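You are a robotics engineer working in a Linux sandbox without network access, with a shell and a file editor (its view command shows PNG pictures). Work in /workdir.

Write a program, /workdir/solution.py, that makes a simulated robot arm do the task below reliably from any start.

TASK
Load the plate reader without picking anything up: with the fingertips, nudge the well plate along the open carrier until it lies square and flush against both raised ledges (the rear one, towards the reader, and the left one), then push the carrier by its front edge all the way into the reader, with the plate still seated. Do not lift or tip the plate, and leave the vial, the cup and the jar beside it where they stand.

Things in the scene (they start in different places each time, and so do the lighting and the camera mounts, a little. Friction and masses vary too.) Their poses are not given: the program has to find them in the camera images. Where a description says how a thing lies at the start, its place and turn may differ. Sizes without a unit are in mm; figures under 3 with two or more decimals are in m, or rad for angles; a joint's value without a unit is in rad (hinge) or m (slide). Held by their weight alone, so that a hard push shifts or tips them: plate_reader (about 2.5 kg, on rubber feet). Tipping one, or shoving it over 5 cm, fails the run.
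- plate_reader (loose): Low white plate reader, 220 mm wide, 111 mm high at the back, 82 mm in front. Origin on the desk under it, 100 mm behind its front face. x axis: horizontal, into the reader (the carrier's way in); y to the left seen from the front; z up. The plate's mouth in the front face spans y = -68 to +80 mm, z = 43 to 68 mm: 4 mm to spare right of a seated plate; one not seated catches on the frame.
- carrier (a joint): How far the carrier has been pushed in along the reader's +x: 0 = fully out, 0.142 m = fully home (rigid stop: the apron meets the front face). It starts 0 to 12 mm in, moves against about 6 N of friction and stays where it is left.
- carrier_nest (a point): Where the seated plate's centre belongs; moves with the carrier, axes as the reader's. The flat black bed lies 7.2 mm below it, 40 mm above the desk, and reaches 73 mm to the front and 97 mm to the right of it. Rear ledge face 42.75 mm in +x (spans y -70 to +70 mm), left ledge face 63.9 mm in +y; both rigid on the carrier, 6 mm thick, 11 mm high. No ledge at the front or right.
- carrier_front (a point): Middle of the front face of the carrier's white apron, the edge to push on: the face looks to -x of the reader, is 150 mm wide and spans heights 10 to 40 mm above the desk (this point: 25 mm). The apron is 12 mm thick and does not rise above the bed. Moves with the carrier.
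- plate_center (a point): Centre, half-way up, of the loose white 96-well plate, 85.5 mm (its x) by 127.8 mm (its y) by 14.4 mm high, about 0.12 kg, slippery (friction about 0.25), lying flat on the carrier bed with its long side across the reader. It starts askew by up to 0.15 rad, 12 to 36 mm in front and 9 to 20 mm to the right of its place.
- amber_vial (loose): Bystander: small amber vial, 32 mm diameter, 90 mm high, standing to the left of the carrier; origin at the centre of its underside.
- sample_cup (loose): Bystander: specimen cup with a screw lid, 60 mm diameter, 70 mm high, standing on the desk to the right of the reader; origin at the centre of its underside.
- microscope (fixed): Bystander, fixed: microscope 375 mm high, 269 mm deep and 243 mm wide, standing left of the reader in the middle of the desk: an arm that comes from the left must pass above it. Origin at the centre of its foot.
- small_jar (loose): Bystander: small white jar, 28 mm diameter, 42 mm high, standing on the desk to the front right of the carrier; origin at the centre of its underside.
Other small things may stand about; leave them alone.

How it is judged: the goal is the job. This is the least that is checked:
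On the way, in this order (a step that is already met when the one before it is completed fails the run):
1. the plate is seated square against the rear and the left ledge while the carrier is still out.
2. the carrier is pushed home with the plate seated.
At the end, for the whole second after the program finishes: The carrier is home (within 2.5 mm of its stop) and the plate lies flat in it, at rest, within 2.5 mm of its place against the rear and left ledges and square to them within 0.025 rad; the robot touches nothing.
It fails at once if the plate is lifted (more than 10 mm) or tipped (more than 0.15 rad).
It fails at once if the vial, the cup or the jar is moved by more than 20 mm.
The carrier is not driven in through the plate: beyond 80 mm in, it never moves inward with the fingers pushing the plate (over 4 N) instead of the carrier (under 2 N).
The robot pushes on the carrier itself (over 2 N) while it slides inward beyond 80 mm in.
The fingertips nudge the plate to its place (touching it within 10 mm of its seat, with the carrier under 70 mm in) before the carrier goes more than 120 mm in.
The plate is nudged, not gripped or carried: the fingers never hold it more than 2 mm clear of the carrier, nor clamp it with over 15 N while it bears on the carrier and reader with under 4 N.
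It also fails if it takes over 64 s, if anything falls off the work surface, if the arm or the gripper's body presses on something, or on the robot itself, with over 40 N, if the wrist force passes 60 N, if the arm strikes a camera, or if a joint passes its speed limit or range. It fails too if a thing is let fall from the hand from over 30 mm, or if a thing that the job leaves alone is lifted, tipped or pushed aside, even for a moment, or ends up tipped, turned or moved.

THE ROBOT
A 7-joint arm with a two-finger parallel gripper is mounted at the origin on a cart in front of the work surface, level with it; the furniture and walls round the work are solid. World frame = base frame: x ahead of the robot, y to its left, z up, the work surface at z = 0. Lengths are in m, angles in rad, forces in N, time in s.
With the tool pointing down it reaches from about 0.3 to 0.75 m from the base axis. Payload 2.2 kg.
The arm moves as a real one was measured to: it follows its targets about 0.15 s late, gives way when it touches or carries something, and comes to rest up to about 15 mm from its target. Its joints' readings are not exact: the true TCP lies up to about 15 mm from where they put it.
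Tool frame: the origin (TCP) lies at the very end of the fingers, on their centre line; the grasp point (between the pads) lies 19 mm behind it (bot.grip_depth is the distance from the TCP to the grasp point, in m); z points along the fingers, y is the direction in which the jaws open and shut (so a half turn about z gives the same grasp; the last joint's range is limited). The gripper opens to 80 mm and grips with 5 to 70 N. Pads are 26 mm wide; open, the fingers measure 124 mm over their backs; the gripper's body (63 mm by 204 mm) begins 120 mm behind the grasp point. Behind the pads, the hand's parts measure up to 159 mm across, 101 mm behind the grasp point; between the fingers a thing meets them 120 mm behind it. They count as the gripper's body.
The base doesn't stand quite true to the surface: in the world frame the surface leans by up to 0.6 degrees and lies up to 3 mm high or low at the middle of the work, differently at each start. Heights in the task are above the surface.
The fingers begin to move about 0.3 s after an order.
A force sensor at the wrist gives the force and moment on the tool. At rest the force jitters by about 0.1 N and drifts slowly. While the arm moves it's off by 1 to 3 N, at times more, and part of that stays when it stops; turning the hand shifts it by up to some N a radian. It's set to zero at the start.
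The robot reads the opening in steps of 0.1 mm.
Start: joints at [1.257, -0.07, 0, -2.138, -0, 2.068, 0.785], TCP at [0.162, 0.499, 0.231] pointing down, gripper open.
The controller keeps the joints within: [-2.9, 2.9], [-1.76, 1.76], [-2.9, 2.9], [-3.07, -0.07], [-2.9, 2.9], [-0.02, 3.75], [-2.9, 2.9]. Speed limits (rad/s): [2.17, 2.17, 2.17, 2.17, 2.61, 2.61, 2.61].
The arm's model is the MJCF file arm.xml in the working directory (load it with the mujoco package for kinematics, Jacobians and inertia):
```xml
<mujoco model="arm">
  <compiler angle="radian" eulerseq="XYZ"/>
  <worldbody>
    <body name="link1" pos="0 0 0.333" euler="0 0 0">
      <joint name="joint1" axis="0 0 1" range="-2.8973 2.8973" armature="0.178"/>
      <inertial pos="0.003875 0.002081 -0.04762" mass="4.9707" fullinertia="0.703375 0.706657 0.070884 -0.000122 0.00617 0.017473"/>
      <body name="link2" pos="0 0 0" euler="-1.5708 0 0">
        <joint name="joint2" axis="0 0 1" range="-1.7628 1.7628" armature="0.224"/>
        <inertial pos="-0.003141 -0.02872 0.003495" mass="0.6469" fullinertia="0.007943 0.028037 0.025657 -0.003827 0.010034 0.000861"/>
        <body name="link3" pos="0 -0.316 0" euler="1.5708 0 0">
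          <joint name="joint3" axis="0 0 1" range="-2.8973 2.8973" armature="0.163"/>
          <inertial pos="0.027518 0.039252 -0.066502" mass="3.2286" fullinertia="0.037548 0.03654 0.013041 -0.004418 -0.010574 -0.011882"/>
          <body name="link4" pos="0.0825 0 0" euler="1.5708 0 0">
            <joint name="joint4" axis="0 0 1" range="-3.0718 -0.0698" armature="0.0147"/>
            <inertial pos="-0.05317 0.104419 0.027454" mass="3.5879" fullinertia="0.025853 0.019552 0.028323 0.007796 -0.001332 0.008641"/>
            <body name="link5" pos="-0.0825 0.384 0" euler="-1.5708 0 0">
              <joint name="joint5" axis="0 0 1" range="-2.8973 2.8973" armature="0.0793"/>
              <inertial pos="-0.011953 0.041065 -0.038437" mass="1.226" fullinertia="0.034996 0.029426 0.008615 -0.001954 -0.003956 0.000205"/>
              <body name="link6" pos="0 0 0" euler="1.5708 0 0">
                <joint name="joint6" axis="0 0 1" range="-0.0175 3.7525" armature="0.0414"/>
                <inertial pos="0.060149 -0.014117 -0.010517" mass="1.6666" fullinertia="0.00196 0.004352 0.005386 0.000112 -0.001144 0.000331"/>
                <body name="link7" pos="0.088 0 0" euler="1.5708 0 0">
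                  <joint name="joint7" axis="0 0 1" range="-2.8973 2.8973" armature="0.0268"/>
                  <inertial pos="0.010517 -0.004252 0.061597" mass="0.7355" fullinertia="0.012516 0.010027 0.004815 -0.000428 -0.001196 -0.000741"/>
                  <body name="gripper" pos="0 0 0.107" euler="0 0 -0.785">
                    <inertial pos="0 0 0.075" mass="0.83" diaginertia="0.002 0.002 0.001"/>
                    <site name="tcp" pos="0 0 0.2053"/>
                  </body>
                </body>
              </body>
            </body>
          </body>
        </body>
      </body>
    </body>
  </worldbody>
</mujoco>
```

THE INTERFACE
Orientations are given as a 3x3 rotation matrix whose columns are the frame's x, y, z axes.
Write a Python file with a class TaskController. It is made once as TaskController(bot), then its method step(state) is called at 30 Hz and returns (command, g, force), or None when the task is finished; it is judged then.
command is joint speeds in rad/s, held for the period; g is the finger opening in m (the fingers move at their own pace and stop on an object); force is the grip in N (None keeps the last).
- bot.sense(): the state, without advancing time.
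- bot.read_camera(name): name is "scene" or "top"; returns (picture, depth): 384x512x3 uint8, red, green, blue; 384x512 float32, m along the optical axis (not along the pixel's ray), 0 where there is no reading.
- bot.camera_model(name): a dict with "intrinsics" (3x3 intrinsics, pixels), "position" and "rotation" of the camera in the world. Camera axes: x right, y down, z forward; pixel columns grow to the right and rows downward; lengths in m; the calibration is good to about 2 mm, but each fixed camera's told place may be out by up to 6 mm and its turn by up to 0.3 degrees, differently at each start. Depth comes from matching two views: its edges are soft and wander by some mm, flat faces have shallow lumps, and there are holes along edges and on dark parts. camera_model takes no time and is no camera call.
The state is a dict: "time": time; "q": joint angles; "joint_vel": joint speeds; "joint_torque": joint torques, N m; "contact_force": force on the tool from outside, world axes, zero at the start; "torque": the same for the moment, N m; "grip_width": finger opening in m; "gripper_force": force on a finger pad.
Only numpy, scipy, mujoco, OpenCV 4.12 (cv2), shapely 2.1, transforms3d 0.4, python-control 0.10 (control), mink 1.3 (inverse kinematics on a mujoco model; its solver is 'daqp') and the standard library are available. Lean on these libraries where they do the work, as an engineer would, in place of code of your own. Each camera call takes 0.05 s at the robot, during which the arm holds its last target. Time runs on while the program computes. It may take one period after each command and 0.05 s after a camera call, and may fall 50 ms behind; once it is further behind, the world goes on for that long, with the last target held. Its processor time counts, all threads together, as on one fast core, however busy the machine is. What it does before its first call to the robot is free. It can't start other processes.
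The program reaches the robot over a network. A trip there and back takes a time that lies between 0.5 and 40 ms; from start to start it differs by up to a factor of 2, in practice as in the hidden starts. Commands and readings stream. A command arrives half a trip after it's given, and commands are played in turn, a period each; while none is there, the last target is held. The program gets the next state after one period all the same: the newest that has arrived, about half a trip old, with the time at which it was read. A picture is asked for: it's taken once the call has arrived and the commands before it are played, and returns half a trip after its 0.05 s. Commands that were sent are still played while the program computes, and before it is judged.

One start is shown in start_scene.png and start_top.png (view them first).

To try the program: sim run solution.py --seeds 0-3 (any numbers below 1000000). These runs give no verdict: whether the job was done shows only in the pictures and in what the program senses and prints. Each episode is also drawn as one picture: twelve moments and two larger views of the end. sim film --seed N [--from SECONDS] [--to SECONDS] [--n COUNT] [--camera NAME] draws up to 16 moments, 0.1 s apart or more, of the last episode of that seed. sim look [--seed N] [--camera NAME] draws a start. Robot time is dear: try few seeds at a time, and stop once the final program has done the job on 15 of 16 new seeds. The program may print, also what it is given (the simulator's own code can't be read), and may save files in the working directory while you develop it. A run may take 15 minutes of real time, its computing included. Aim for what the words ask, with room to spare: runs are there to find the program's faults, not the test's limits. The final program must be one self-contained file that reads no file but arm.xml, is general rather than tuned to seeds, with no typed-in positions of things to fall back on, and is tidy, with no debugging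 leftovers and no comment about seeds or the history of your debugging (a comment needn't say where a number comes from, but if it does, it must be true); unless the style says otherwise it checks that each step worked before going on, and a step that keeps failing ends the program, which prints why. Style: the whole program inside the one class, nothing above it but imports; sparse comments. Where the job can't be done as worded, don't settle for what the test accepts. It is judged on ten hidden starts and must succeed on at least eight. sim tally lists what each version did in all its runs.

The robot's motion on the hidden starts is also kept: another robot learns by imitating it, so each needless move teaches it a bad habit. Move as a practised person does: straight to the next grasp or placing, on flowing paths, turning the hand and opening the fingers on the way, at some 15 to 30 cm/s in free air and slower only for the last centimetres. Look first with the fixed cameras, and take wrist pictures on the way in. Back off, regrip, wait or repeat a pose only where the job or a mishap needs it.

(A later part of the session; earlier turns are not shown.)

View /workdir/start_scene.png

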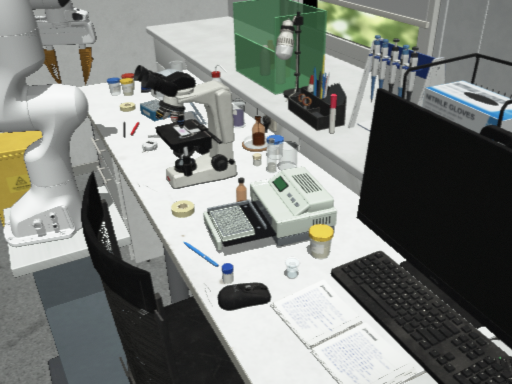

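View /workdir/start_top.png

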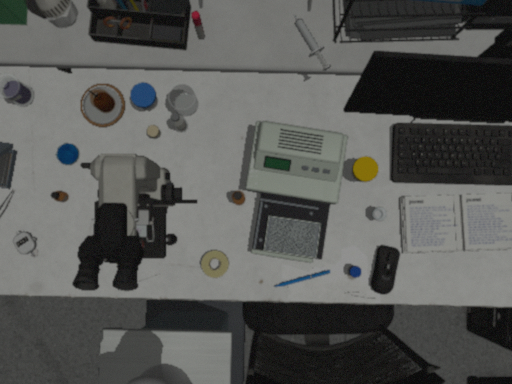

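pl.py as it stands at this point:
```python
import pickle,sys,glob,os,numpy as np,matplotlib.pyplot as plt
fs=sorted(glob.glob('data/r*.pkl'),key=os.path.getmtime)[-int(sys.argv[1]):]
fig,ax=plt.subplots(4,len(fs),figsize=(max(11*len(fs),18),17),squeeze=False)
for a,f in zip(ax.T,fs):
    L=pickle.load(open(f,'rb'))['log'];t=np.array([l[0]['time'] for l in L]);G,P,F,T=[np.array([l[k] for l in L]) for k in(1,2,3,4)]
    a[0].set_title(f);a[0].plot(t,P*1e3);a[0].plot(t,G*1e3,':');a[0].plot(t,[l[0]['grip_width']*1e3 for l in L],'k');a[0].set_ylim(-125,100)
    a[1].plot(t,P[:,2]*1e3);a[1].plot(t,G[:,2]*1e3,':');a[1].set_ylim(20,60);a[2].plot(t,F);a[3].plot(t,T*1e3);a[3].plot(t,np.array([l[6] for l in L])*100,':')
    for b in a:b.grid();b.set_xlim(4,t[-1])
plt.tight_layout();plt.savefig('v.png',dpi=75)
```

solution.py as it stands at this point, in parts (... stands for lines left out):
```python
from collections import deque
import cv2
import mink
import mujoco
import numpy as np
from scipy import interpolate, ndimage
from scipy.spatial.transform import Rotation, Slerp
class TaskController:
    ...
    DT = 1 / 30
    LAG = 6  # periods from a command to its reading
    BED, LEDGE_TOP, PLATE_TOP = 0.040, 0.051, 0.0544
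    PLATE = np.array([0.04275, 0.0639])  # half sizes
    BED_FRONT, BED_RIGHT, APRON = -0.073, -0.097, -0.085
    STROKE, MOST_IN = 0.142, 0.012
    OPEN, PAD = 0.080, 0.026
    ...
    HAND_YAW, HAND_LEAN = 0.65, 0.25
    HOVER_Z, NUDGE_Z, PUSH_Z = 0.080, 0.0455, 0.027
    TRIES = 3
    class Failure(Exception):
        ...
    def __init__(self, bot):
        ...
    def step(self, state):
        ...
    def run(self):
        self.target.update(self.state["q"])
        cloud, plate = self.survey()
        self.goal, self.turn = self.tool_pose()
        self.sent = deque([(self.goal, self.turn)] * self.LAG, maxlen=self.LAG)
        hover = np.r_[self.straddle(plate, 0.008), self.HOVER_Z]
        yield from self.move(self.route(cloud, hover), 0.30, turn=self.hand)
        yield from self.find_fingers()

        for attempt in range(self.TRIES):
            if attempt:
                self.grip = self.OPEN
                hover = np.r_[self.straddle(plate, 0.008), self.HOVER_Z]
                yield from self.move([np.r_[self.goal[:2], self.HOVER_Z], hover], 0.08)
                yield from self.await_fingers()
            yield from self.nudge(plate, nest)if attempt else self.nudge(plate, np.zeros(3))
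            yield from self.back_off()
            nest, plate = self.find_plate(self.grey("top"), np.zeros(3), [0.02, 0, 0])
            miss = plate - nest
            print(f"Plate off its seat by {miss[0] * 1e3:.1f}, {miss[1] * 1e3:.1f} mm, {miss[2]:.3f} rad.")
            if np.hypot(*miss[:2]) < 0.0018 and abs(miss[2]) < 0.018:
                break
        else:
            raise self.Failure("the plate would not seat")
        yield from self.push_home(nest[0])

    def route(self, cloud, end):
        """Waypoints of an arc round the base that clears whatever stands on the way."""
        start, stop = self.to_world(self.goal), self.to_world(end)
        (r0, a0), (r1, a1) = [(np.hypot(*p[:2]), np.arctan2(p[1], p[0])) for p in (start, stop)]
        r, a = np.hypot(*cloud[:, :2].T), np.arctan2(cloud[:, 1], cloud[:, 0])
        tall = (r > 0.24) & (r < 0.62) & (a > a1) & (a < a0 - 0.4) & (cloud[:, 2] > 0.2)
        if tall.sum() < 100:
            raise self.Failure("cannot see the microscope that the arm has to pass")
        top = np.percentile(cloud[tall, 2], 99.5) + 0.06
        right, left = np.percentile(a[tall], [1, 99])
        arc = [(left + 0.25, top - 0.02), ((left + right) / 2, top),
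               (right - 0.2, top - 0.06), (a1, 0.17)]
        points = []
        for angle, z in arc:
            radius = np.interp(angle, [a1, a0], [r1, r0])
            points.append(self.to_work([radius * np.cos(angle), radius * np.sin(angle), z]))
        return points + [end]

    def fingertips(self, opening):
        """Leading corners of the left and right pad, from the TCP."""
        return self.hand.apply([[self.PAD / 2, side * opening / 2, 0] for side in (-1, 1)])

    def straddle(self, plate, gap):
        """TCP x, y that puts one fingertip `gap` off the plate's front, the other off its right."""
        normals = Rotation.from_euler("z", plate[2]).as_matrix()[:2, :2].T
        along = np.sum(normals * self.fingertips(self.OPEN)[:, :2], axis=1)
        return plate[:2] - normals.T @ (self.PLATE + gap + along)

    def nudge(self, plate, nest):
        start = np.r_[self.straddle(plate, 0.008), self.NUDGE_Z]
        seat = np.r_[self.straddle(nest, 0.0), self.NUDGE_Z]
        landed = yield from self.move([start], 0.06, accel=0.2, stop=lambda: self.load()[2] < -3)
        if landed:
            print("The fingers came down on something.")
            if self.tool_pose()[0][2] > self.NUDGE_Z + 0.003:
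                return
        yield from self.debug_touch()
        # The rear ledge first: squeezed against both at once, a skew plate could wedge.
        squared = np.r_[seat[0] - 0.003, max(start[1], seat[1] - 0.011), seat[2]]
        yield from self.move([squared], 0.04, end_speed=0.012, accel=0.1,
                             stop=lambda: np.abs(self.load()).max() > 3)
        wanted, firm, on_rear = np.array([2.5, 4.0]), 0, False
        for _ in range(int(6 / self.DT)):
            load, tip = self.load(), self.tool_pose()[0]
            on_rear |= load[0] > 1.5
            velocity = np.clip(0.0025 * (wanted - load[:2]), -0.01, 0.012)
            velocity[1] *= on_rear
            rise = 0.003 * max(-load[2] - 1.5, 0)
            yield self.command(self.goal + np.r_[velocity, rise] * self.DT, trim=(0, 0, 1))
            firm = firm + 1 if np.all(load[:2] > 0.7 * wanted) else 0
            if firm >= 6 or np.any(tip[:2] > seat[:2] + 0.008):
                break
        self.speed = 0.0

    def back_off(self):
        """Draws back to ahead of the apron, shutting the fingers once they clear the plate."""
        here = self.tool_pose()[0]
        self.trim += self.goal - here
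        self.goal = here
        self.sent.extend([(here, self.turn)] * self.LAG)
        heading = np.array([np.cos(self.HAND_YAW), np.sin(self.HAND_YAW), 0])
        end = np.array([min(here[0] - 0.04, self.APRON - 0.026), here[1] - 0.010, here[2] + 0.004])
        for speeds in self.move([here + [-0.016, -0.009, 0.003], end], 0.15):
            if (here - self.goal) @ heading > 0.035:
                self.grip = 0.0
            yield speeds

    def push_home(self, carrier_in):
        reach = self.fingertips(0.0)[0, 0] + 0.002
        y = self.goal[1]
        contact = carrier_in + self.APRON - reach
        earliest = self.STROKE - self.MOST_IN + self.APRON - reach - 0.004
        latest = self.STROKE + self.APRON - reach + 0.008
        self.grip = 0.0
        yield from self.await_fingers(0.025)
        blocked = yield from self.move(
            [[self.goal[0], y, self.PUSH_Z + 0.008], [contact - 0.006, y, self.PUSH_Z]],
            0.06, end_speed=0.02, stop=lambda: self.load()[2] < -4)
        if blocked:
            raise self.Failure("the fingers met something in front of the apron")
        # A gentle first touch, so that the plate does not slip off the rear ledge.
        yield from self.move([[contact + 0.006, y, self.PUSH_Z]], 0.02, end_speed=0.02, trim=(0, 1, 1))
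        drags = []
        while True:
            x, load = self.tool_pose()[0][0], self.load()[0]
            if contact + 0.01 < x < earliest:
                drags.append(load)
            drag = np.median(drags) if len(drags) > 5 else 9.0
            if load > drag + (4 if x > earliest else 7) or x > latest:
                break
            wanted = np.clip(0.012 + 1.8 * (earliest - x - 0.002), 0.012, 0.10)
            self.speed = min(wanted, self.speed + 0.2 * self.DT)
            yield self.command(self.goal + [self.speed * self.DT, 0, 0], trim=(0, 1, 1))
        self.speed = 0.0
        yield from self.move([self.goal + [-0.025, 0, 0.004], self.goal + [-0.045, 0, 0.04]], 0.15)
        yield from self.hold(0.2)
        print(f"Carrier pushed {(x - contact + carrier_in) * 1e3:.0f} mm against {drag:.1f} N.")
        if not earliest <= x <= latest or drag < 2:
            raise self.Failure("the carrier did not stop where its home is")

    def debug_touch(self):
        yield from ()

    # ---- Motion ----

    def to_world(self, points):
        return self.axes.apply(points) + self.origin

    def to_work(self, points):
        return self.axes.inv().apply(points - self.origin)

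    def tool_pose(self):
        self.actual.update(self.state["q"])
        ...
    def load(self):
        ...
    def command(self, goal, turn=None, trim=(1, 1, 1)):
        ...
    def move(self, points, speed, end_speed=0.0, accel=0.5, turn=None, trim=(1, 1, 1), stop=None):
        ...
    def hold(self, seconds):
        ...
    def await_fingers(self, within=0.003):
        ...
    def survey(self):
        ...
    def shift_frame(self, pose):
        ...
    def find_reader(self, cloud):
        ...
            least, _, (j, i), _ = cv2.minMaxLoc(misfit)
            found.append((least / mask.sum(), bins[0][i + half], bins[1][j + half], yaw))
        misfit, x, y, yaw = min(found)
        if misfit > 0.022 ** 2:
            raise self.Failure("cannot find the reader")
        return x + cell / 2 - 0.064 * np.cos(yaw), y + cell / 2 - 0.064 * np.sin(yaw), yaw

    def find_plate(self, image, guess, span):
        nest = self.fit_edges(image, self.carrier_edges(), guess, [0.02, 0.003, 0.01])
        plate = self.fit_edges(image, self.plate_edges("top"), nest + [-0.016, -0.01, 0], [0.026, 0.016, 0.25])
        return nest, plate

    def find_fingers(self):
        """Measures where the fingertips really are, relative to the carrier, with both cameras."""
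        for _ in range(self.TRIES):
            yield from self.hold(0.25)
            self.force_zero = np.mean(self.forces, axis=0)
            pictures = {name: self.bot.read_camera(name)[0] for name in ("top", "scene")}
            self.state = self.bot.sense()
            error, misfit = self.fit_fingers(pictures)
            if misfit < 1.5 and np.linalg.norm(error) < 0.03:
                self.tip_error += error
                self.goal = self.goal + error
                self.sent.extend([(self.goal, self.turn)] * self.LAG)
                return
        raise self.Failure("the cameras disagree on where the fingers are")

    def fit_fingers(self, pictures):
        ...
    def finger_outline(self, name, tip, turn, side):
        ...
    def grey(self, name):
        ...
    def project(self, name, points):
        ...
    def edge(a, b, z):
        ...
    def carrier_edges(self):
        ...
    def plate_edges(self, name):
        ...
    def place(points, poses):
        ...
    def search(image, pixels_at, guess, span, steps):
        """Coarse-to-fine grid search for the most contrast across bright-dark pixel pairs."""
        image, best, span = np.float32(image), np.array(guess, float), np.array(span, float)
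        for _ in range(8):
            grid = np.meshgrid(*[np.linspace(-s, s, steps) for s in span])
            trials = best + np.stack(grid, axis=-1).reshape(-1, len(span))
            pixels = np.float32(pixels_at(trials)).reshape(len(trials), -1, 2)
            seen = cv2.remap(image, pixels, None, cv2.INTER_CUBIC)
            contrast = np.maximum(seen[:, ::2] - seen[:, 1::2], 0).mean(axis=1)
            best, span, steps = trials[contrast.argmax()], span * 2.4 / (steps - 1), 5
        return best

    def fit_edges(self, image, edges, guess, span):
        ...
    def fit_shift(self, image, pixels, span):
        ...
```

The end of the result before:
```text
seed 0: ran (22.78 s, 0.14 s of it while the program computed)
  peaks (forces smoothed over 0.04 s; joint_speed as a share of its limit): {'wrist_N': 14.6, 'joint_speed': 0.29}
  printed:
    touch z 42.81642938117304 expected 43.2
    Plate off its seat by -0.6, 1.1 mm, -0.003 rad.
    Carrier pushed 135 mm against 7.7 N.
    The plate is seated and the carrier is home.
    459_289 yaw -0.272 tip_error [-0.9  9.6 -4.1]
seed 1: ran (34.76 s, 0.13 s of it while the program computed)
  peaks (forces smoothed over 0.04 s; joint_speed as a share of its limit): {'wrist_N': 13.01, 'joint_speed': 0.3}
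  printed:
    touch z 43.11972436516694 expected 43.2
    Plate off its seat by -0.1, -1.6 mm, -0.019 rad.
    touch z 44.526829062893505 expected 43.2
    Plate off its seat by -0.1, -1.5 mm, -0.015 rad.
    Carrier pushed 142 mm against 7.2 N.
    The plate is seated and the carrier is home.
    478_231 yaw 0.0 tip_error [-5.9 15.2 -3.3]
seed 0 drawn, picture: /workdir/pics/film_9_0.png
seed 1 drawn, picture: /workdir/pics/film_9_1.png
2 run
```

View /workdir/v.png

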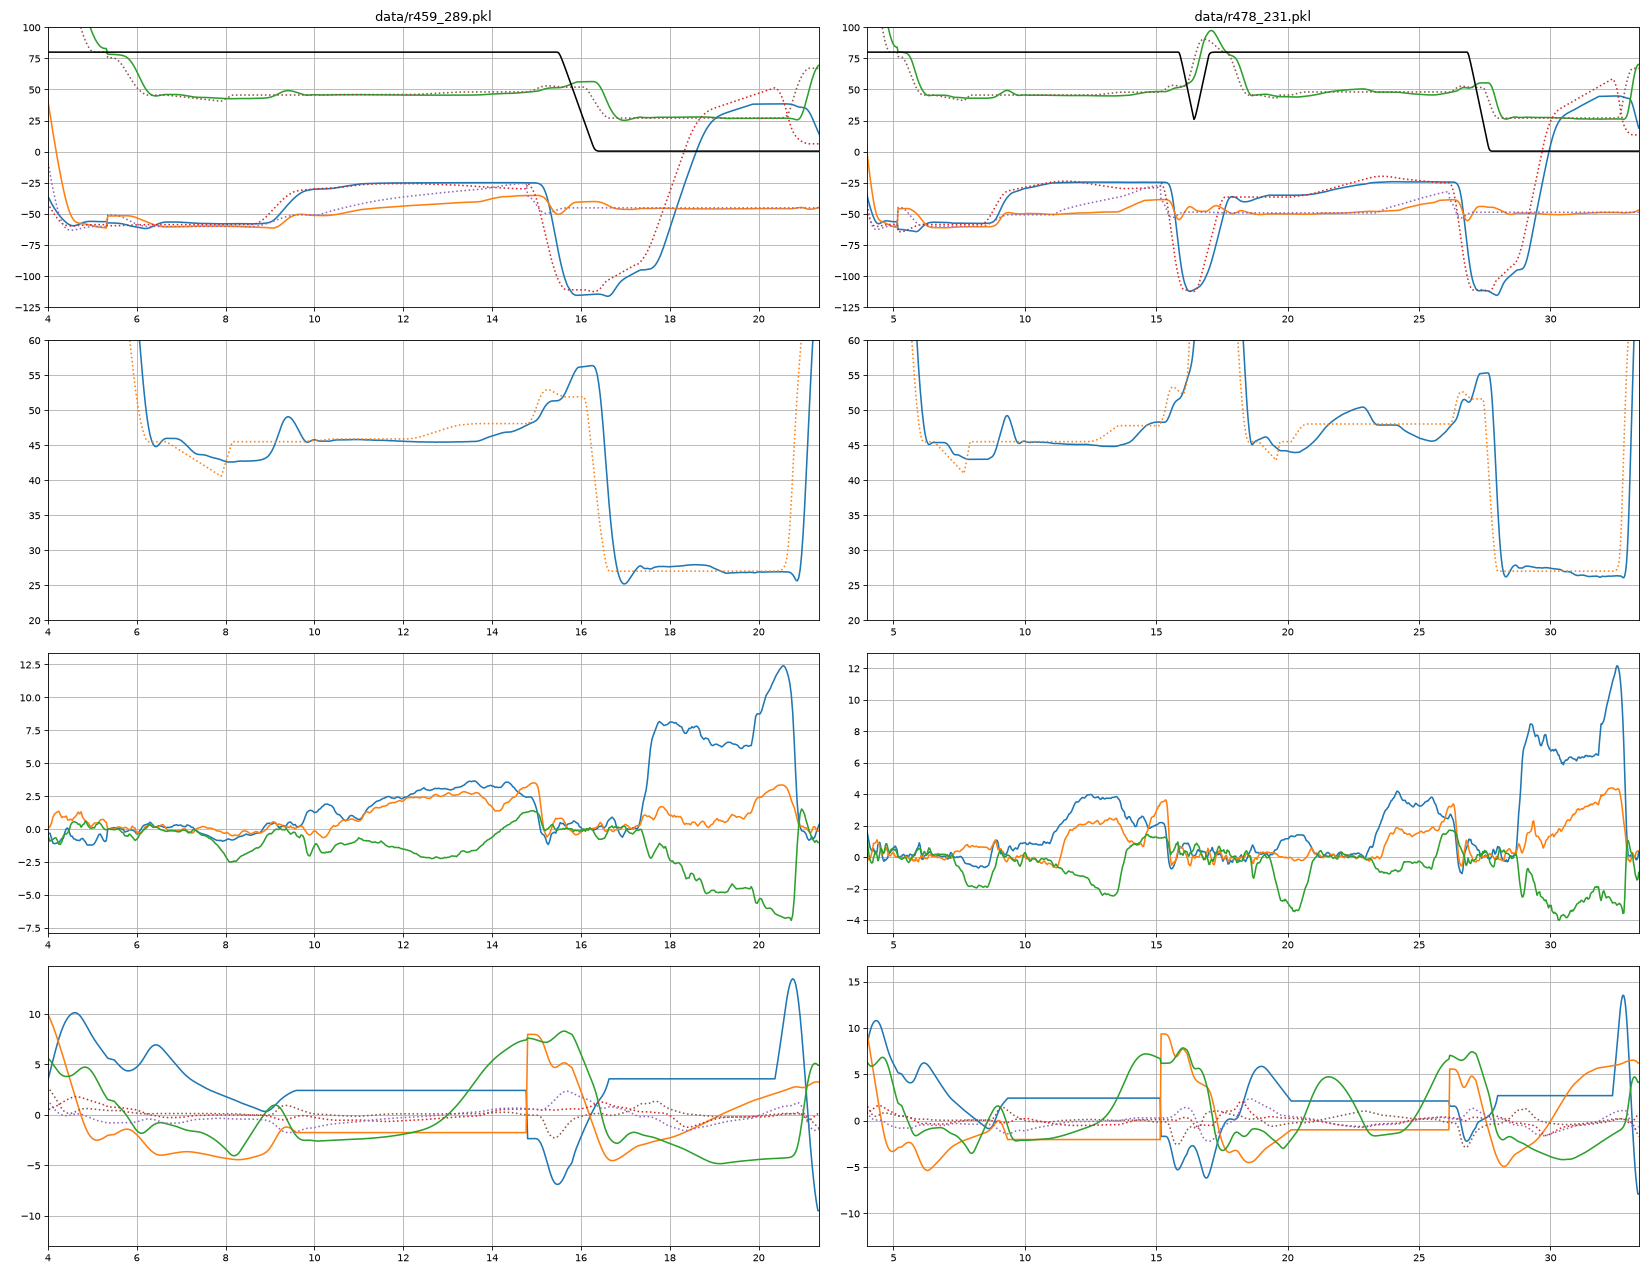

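```bash
cd /workdir; cat > sh.py <<'E'
import pickle,sys,glob,os,numpy as np,matplotlib.pyplot as plt,cv2
from scipy.spatial.transform import Rotation
from solution import TaskController as T
def load(f):
    d=pickle.load(open(f,'rb'))
    class B: camera_model=lambda s,n:d['cams'][n]
    t=T(B());t.origin=d['origin'];t.axes=Rotation.from_euler('z',d['yaw']);return d,t
def rect(t,im,z=.047):
    X,Y=np.mgrid[.14:-.11:-.0005,.12:-.12:-.0005];uv=t.project('top',np.stack([X,Y,X*0+z],-1)).astype('f4')
    r=cv2.remap(im,uv,None,cv2.INTER_CUBIC);return np.clip(r/np.percentile(r,99),0,1)
def files(n): return sorted(glob.glob('data/r*.pkl'),key=os.path.getmtime)[-n:]
if __name__=='__main__':
  fs=files(int(sys.argv[1]))
  fig,ax=plt.subplots(len(fs),4,figsize=(24,6.2*len(fs)),squeeze=False)
  for a,f in zip(ax,fs):
    d,t=load(f);tops=[i for n,i in d['shots'] if n=='top']
    for b,im in zip(a,[tops[1],tops[2],tops[-2],tops[-1]]): b.imshow(rect(t,im),extent=[120,-120,-110,140]);b.set_title(f)
  plt.tight_layout();plt.savefig('v.png',dpi=80)
E
python sh.py 2
```

View /workdir/v.png

View /workdir/pics/film_9_0.png

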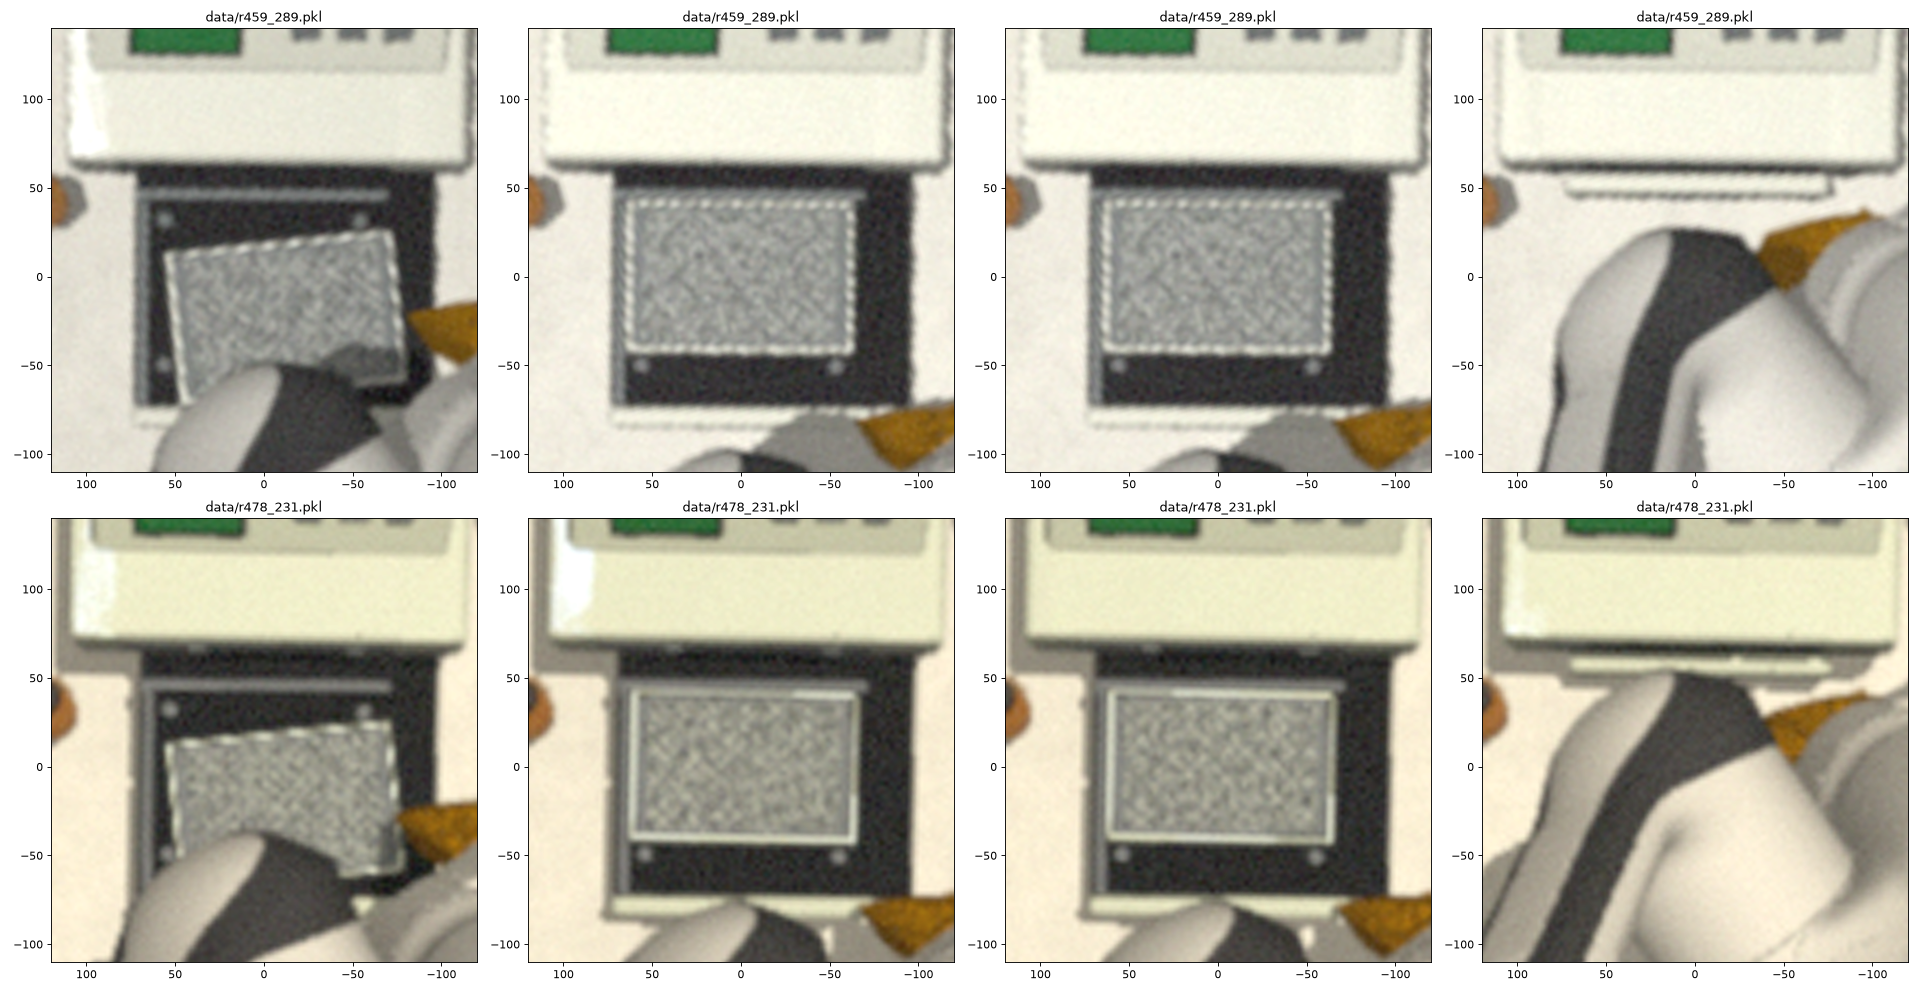

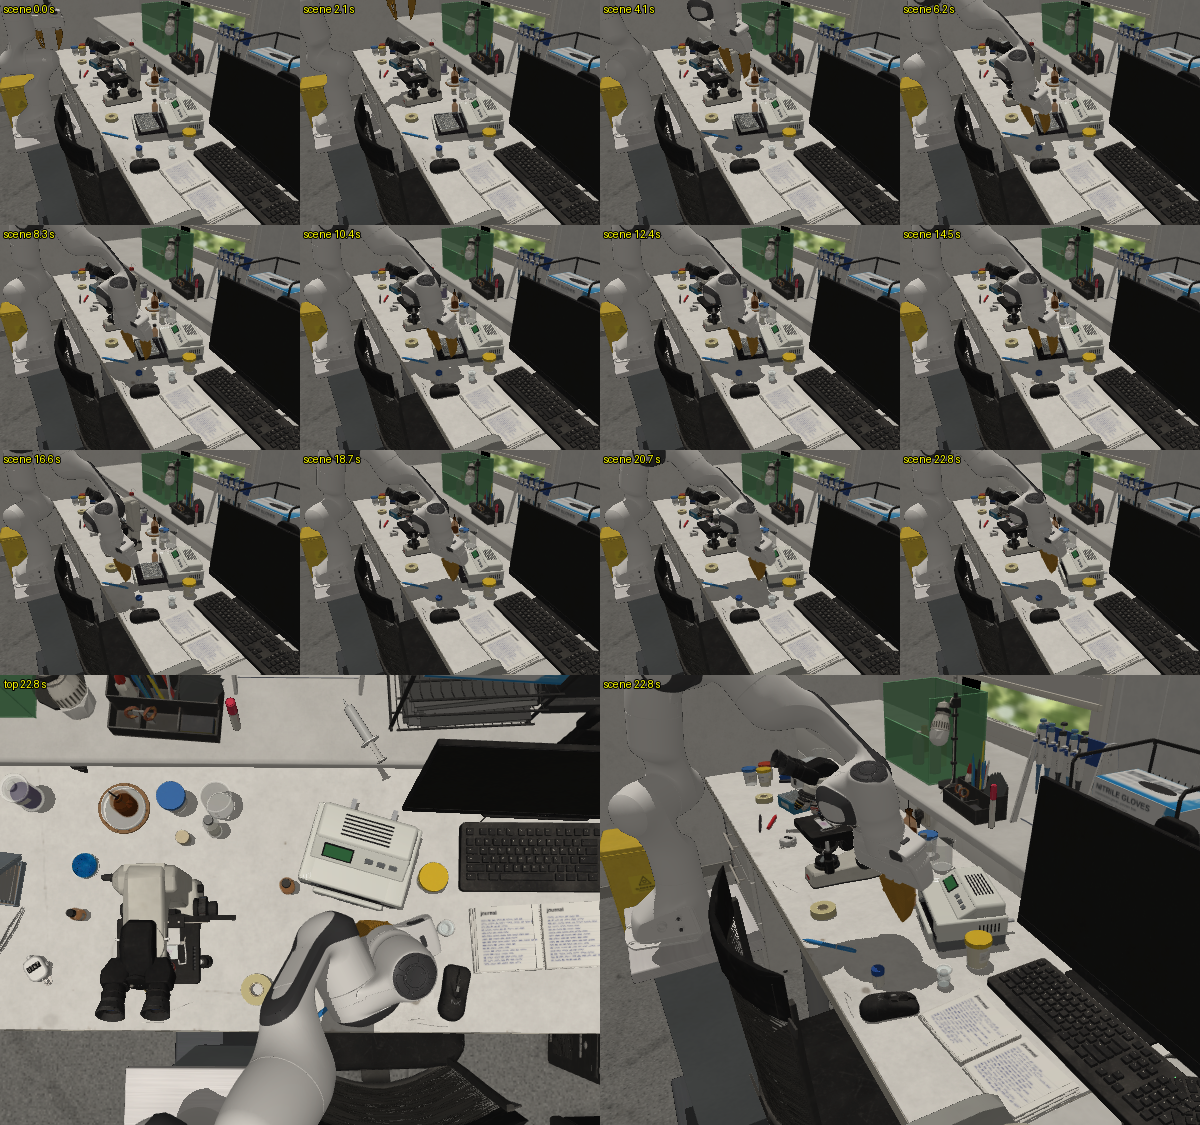

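```bash
cd /workdir; python - <<'E'
s=open('solution.py').read()
a=s.index("        yield from self.find_fingers()\n\n"); b=s.index("    def route(")
s=s[:a]+'''        nest = np.zeros(3)
        for attempt in range(self.TRIES):
            if attempt:
                self.grip = self.OPEN
                yield from self.move([np.r_[self.goal[:2], self.HOVER_Z - 0.01], self.hover(plate)], 0.10)
                yield from self.await_fingers(0.002)
            yield from self.find_fingers()
            felt = yield from self.nudge(plate, nest)
            yield from self.back_off()
            nest, plate = self.find_plate(nest)
            miss = plate - nest
            print(f"Ledges felt: {felt}. Plate seen {miss[0] * 1e3:.1f}, {miss[1] * 1e3:.1f} mm "
                  f"and {miss[2]:.3f} rad off its seat.")
            if nest[0] > 0.025:
                raise self.Failure("the carrier slid in while the plate was being seated")
            # The picture is only good to about a pixel, so it has to be closer if touch is in doubt.
            if np.all(np.abs(miss) < np.array([0.0024, 0.0024, 0.025]) * (1.0 if felt else 0.5)):
                yield from self.push_home(nest[0])
                return
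        raise self.Failure("the plate would not seat")

'''+s[b:]
s=s.replace('''        hover = np.r_[self.straddle(plate, 0.008), self.HOVER_Z]
        yield from self.move(self.route(cloud, hover), 0.30, turn=self.hand)
''','''        yield from self.move(self.route(cloud, self.hover(plate)), 0.30, turn=self.hand)
''')
a=s.index("    def fingertips("); b=s.index("    # ---- Motion")
s=s[:a]+'''    def fingertips(self, opening):
        """Where the leading corners of the left and right pad bear, from the TCP."""
        return self.hand.apply([[self.PAD / 2 - 0.003, side * opening / 2, 0] for side in (-1, 1)])

    def straddle(self, plate, gap):
        """TCP x, y that puts one fingertip `gap` off the plate's front, the other off its right."""
        normals = Rotation.from_euler("z", plate[2]).as_matrix()[:2, :2].T
        along = np.sum(normals * self.fingertips(self.OPEN)[:, :2], axis=1)
        return plate[:2] - normals.T @ (self.PLATE + gap + along)

    def hover(self, plate):
        return np.r_[self.straddle(plate, 0.010), self.HOVER_Z]

    def nudge(self, plate, nest):
        """Slides the plate to the rear ledge, then along it. Returns whether both ledges were felt."""
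        start = np.r_[self.hover(plate)[:2], self.NUDGE_Z]
        seat = self.straddle(nest, 0.0)
        landed = yield from self.move([start], 0.07, accel=0.2, stop=lambda: self.load()[2] < -3)
        if landed and self.tool_pose()[0][2] > self.NUDGE_Z + 0.003:
            print("The fingers came down on the plate.")
            return False
        # One ledge at a time: squeezed against both, a skew plate could wedge.
        rear = [seat[0] - 0.002, max(start[1], seat[1] - 0.010), self.NUDGE_Z]
        yield from self.move([rear], 0.04, end_speed=0.012, accel=0.1,
                             stop=lambda: np.abs(self.load()[:2]).max() > 3)
        self.speed = 0.0
        wanted, firm, on_rear = np.array([2.2, 6.0]), 0, False
        for _ in range(int(5 / self.DT)):
            load, tip = self.load(), self.tool_pose()[0]
            on_rear |= load[0] > 1.2 or tip[0] > seat[0] - 0.001
            slide = np.clip(0.0045 * (wanted - load[:2]), -0.015, 0.018) * [1, on_rear]
            # The pads grip the plate's sides, so they must neither lift it nor bear down on it.
            rise = 0.004 * (np.clip(load[2], -1.2, -0.2) - load[2])
            free = np.hypot(*load[:2]) < 1.2
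            yield self.command(self.goal + np.r_[slide, rise] * self.DT, trim=(0, 0, free))
            firm = firm + 1 if load[0] > 1.4 and load[1] > 4.5 else 0
            if firm >= 4:
                return bool(np.all(np.abs(tip[:2] - seat) < 0.007))
            if np.any(tip[:2] > seat + 0.010):
                break
        return False

    def back_off(self):
        """Draws back to ahead of the apron, shutting the fingers once they clear the plate."""
        here = self.tool_pose()[0]
        # Both fingers let go before either slides along the plate.
        yield from self.move([here + [-0.007, -0.009, 0]], 0.06, end_speed=0.06, trim=(0, 0, 0))
        self.sent.extend([(self.goal, self.turn)] * self.LAG)
        end = np.array([min(here[0] - 0.05, self.APRON - 0.024), here[1] - 0.014, here[2] + 0.003])
        for speeds in self.move([here + [-0.022, -0.015, 0.002], end], 0.15, trim=(0.3, 0.3, 1)):
            if self.goal[0] < here[0] - 0.02:
                self.grip = 0.0
            yield speeds

    def push_home(self, carrier_in):
        y, out = self.goal[1], self.APRON - self.fingertips(0.0)[0, 0] - 0.002
        contact = out + carrier_in
        earliest = out + self.STROKE - self.MOST_IN - 0.005
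        latest = out + self.STROKE + 0.008
        yield from self.await_fingers(0.035)
        blocked = yield from self.move(
            [[self.goal[0], y, self.PUSH_Z + 0.008], [contact - 0.007, y, self.PUSH_Z]],
            0.07, end_speed=0.025, stop=lambda: self.load()[2] < -4)
        if blocked:
            raise self.Failure("the fingers met something in front of the apron")
        drags, drag = [], 9.0
        for _ in range(int(10 / self.DT)):
            x, load = self.tool_pose()[0][0], self.load()
            if contact + 0.02 < x < earliest:
                drags.append(load[0])
                drag = np.median(drags)
            if load[0] > drag + (4 if x > earliest else 7) or x > latest:
                break
            # Start and stop gently, or the plate slips off its ledges.
            wanted = 0.025 if x < contact + 0.003 else np.clip(2.0 * (earliest - x), 0.018, 0.12)
            self.speed = min(wanted, self.speed + 0.25 * self.DT)
            touching = load[0] > 2
            give = -0.002 * load[1:] * touching
            yield self.command(self.goal + np.r_[self.speed, give] * self.DT,
                               trim=(0, not touching, not touching))
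        home = earliest <= x <= latest and load[0] > drag + 4
        self.speed = 0.0
        here = self.tool_pose()[0]
        yield from self.move([here + [-0.015, 0, 0.002], here + [-0.040, 0, 0.03]], 0.15, trim=(0, 0, 0))
        yield from self.hold(0.1)
        print(f"Carrier pushed {(x - contact) * 1e3:.0f} mm against {drag:.1f} N.")
        if not home:
            raise self.Failure("the carrier did not stop where its home is")

'''+s[b:]
a=s.index("    def find_plate("); b=s.index("    def find_fingers")
s=s[:a]+'''    def find_plate(self, nest):
        image = self.grey("top")
        nest = self.fit_edges(image, self.carrier_edges(), nest + [0.005, 0, 0], [0.012, 0, 0])
        plate = self.fit_edges(image, self.plate_edges("top"), nest + [-0.02, -0.012, 0],
                               [0.025, 0.015, 0.25])
        return nest, plate

'''+s[b:]
s=s.replace("np.linspace(-s, s, steps) for s in span","np.unique(np.linspace(-s, s, steps)) for s in span")
open('solution.py','w').write(s)
E
(cat solution.py; echo TOUCH=False; cat wrap.txt) > dev.py; sim run dev.py --seeds 2-4; python pl.py 3; cp v.png v2.png; python sh.py 3
```

View /workdir/v2.png

View /workdir/v.png

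```text
seed 2: ran (16.63 s, 0.13 s of it while the program computed)
  peaks (forces smoothed over 0.04 s; joint_speed as a share of its limit): {'wrist_N': 12.72, 'joint_speed': 0.3}
  printed:
    Ledges felt: True. Plate seen -0.4, -0.7 mm and 0.000 rad off its seat.
    Carrier pushed 136 mm against 7.2 N.
    The plate is seated and the carrier is home.
    485_214 yaw -0.257 tip_error [-0.8  9.4 -1.8]
seed 3: ran (17.16 s, 0.13 s of it while the program computed)
  peaks (forces smoothed over 0.04 s; joint_speed as a share of its limit): {'wrist_N': 12.09, 'joint_speed': 0.3}
  printed:
    Ledges felt: True. Plate seen 0.3, -0.9 mm and -0.001 rad off its seat.
    Carrier pushed 142 mm against 7.1 N.
    The plate is seated and the carrier is home.
    492_197 yaw -0.111 tip_error [-3.9  1.6  0.4]
seed 4: ran (16.21 s, 0.13 s of it while the program computed)
  peaks (forces smoothed over 0.04 s; joint_speed as a share of its limit): {'wrist_N': 13.07, 'joint_speed': 0.31}
  printed:
    Ledges felt: True. Plate seen -0.5, -0.9 mm and -0.001 rad off its seat.
    Carrier pushed 135 mm against 7.7 N.
    The plate is seated and the carrier is home.
    468_183 yaw -0.26 tip_error [-11.8   6.3  -4.8]
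seed 2 drawn, picture: /workdir/pics/film_12_2.png
seed 3 drawn, picture: /workdir/pics/film_12_3.png
seed 4 drawn, picture: /workdir/pics/film_12_4.png
3 run
```

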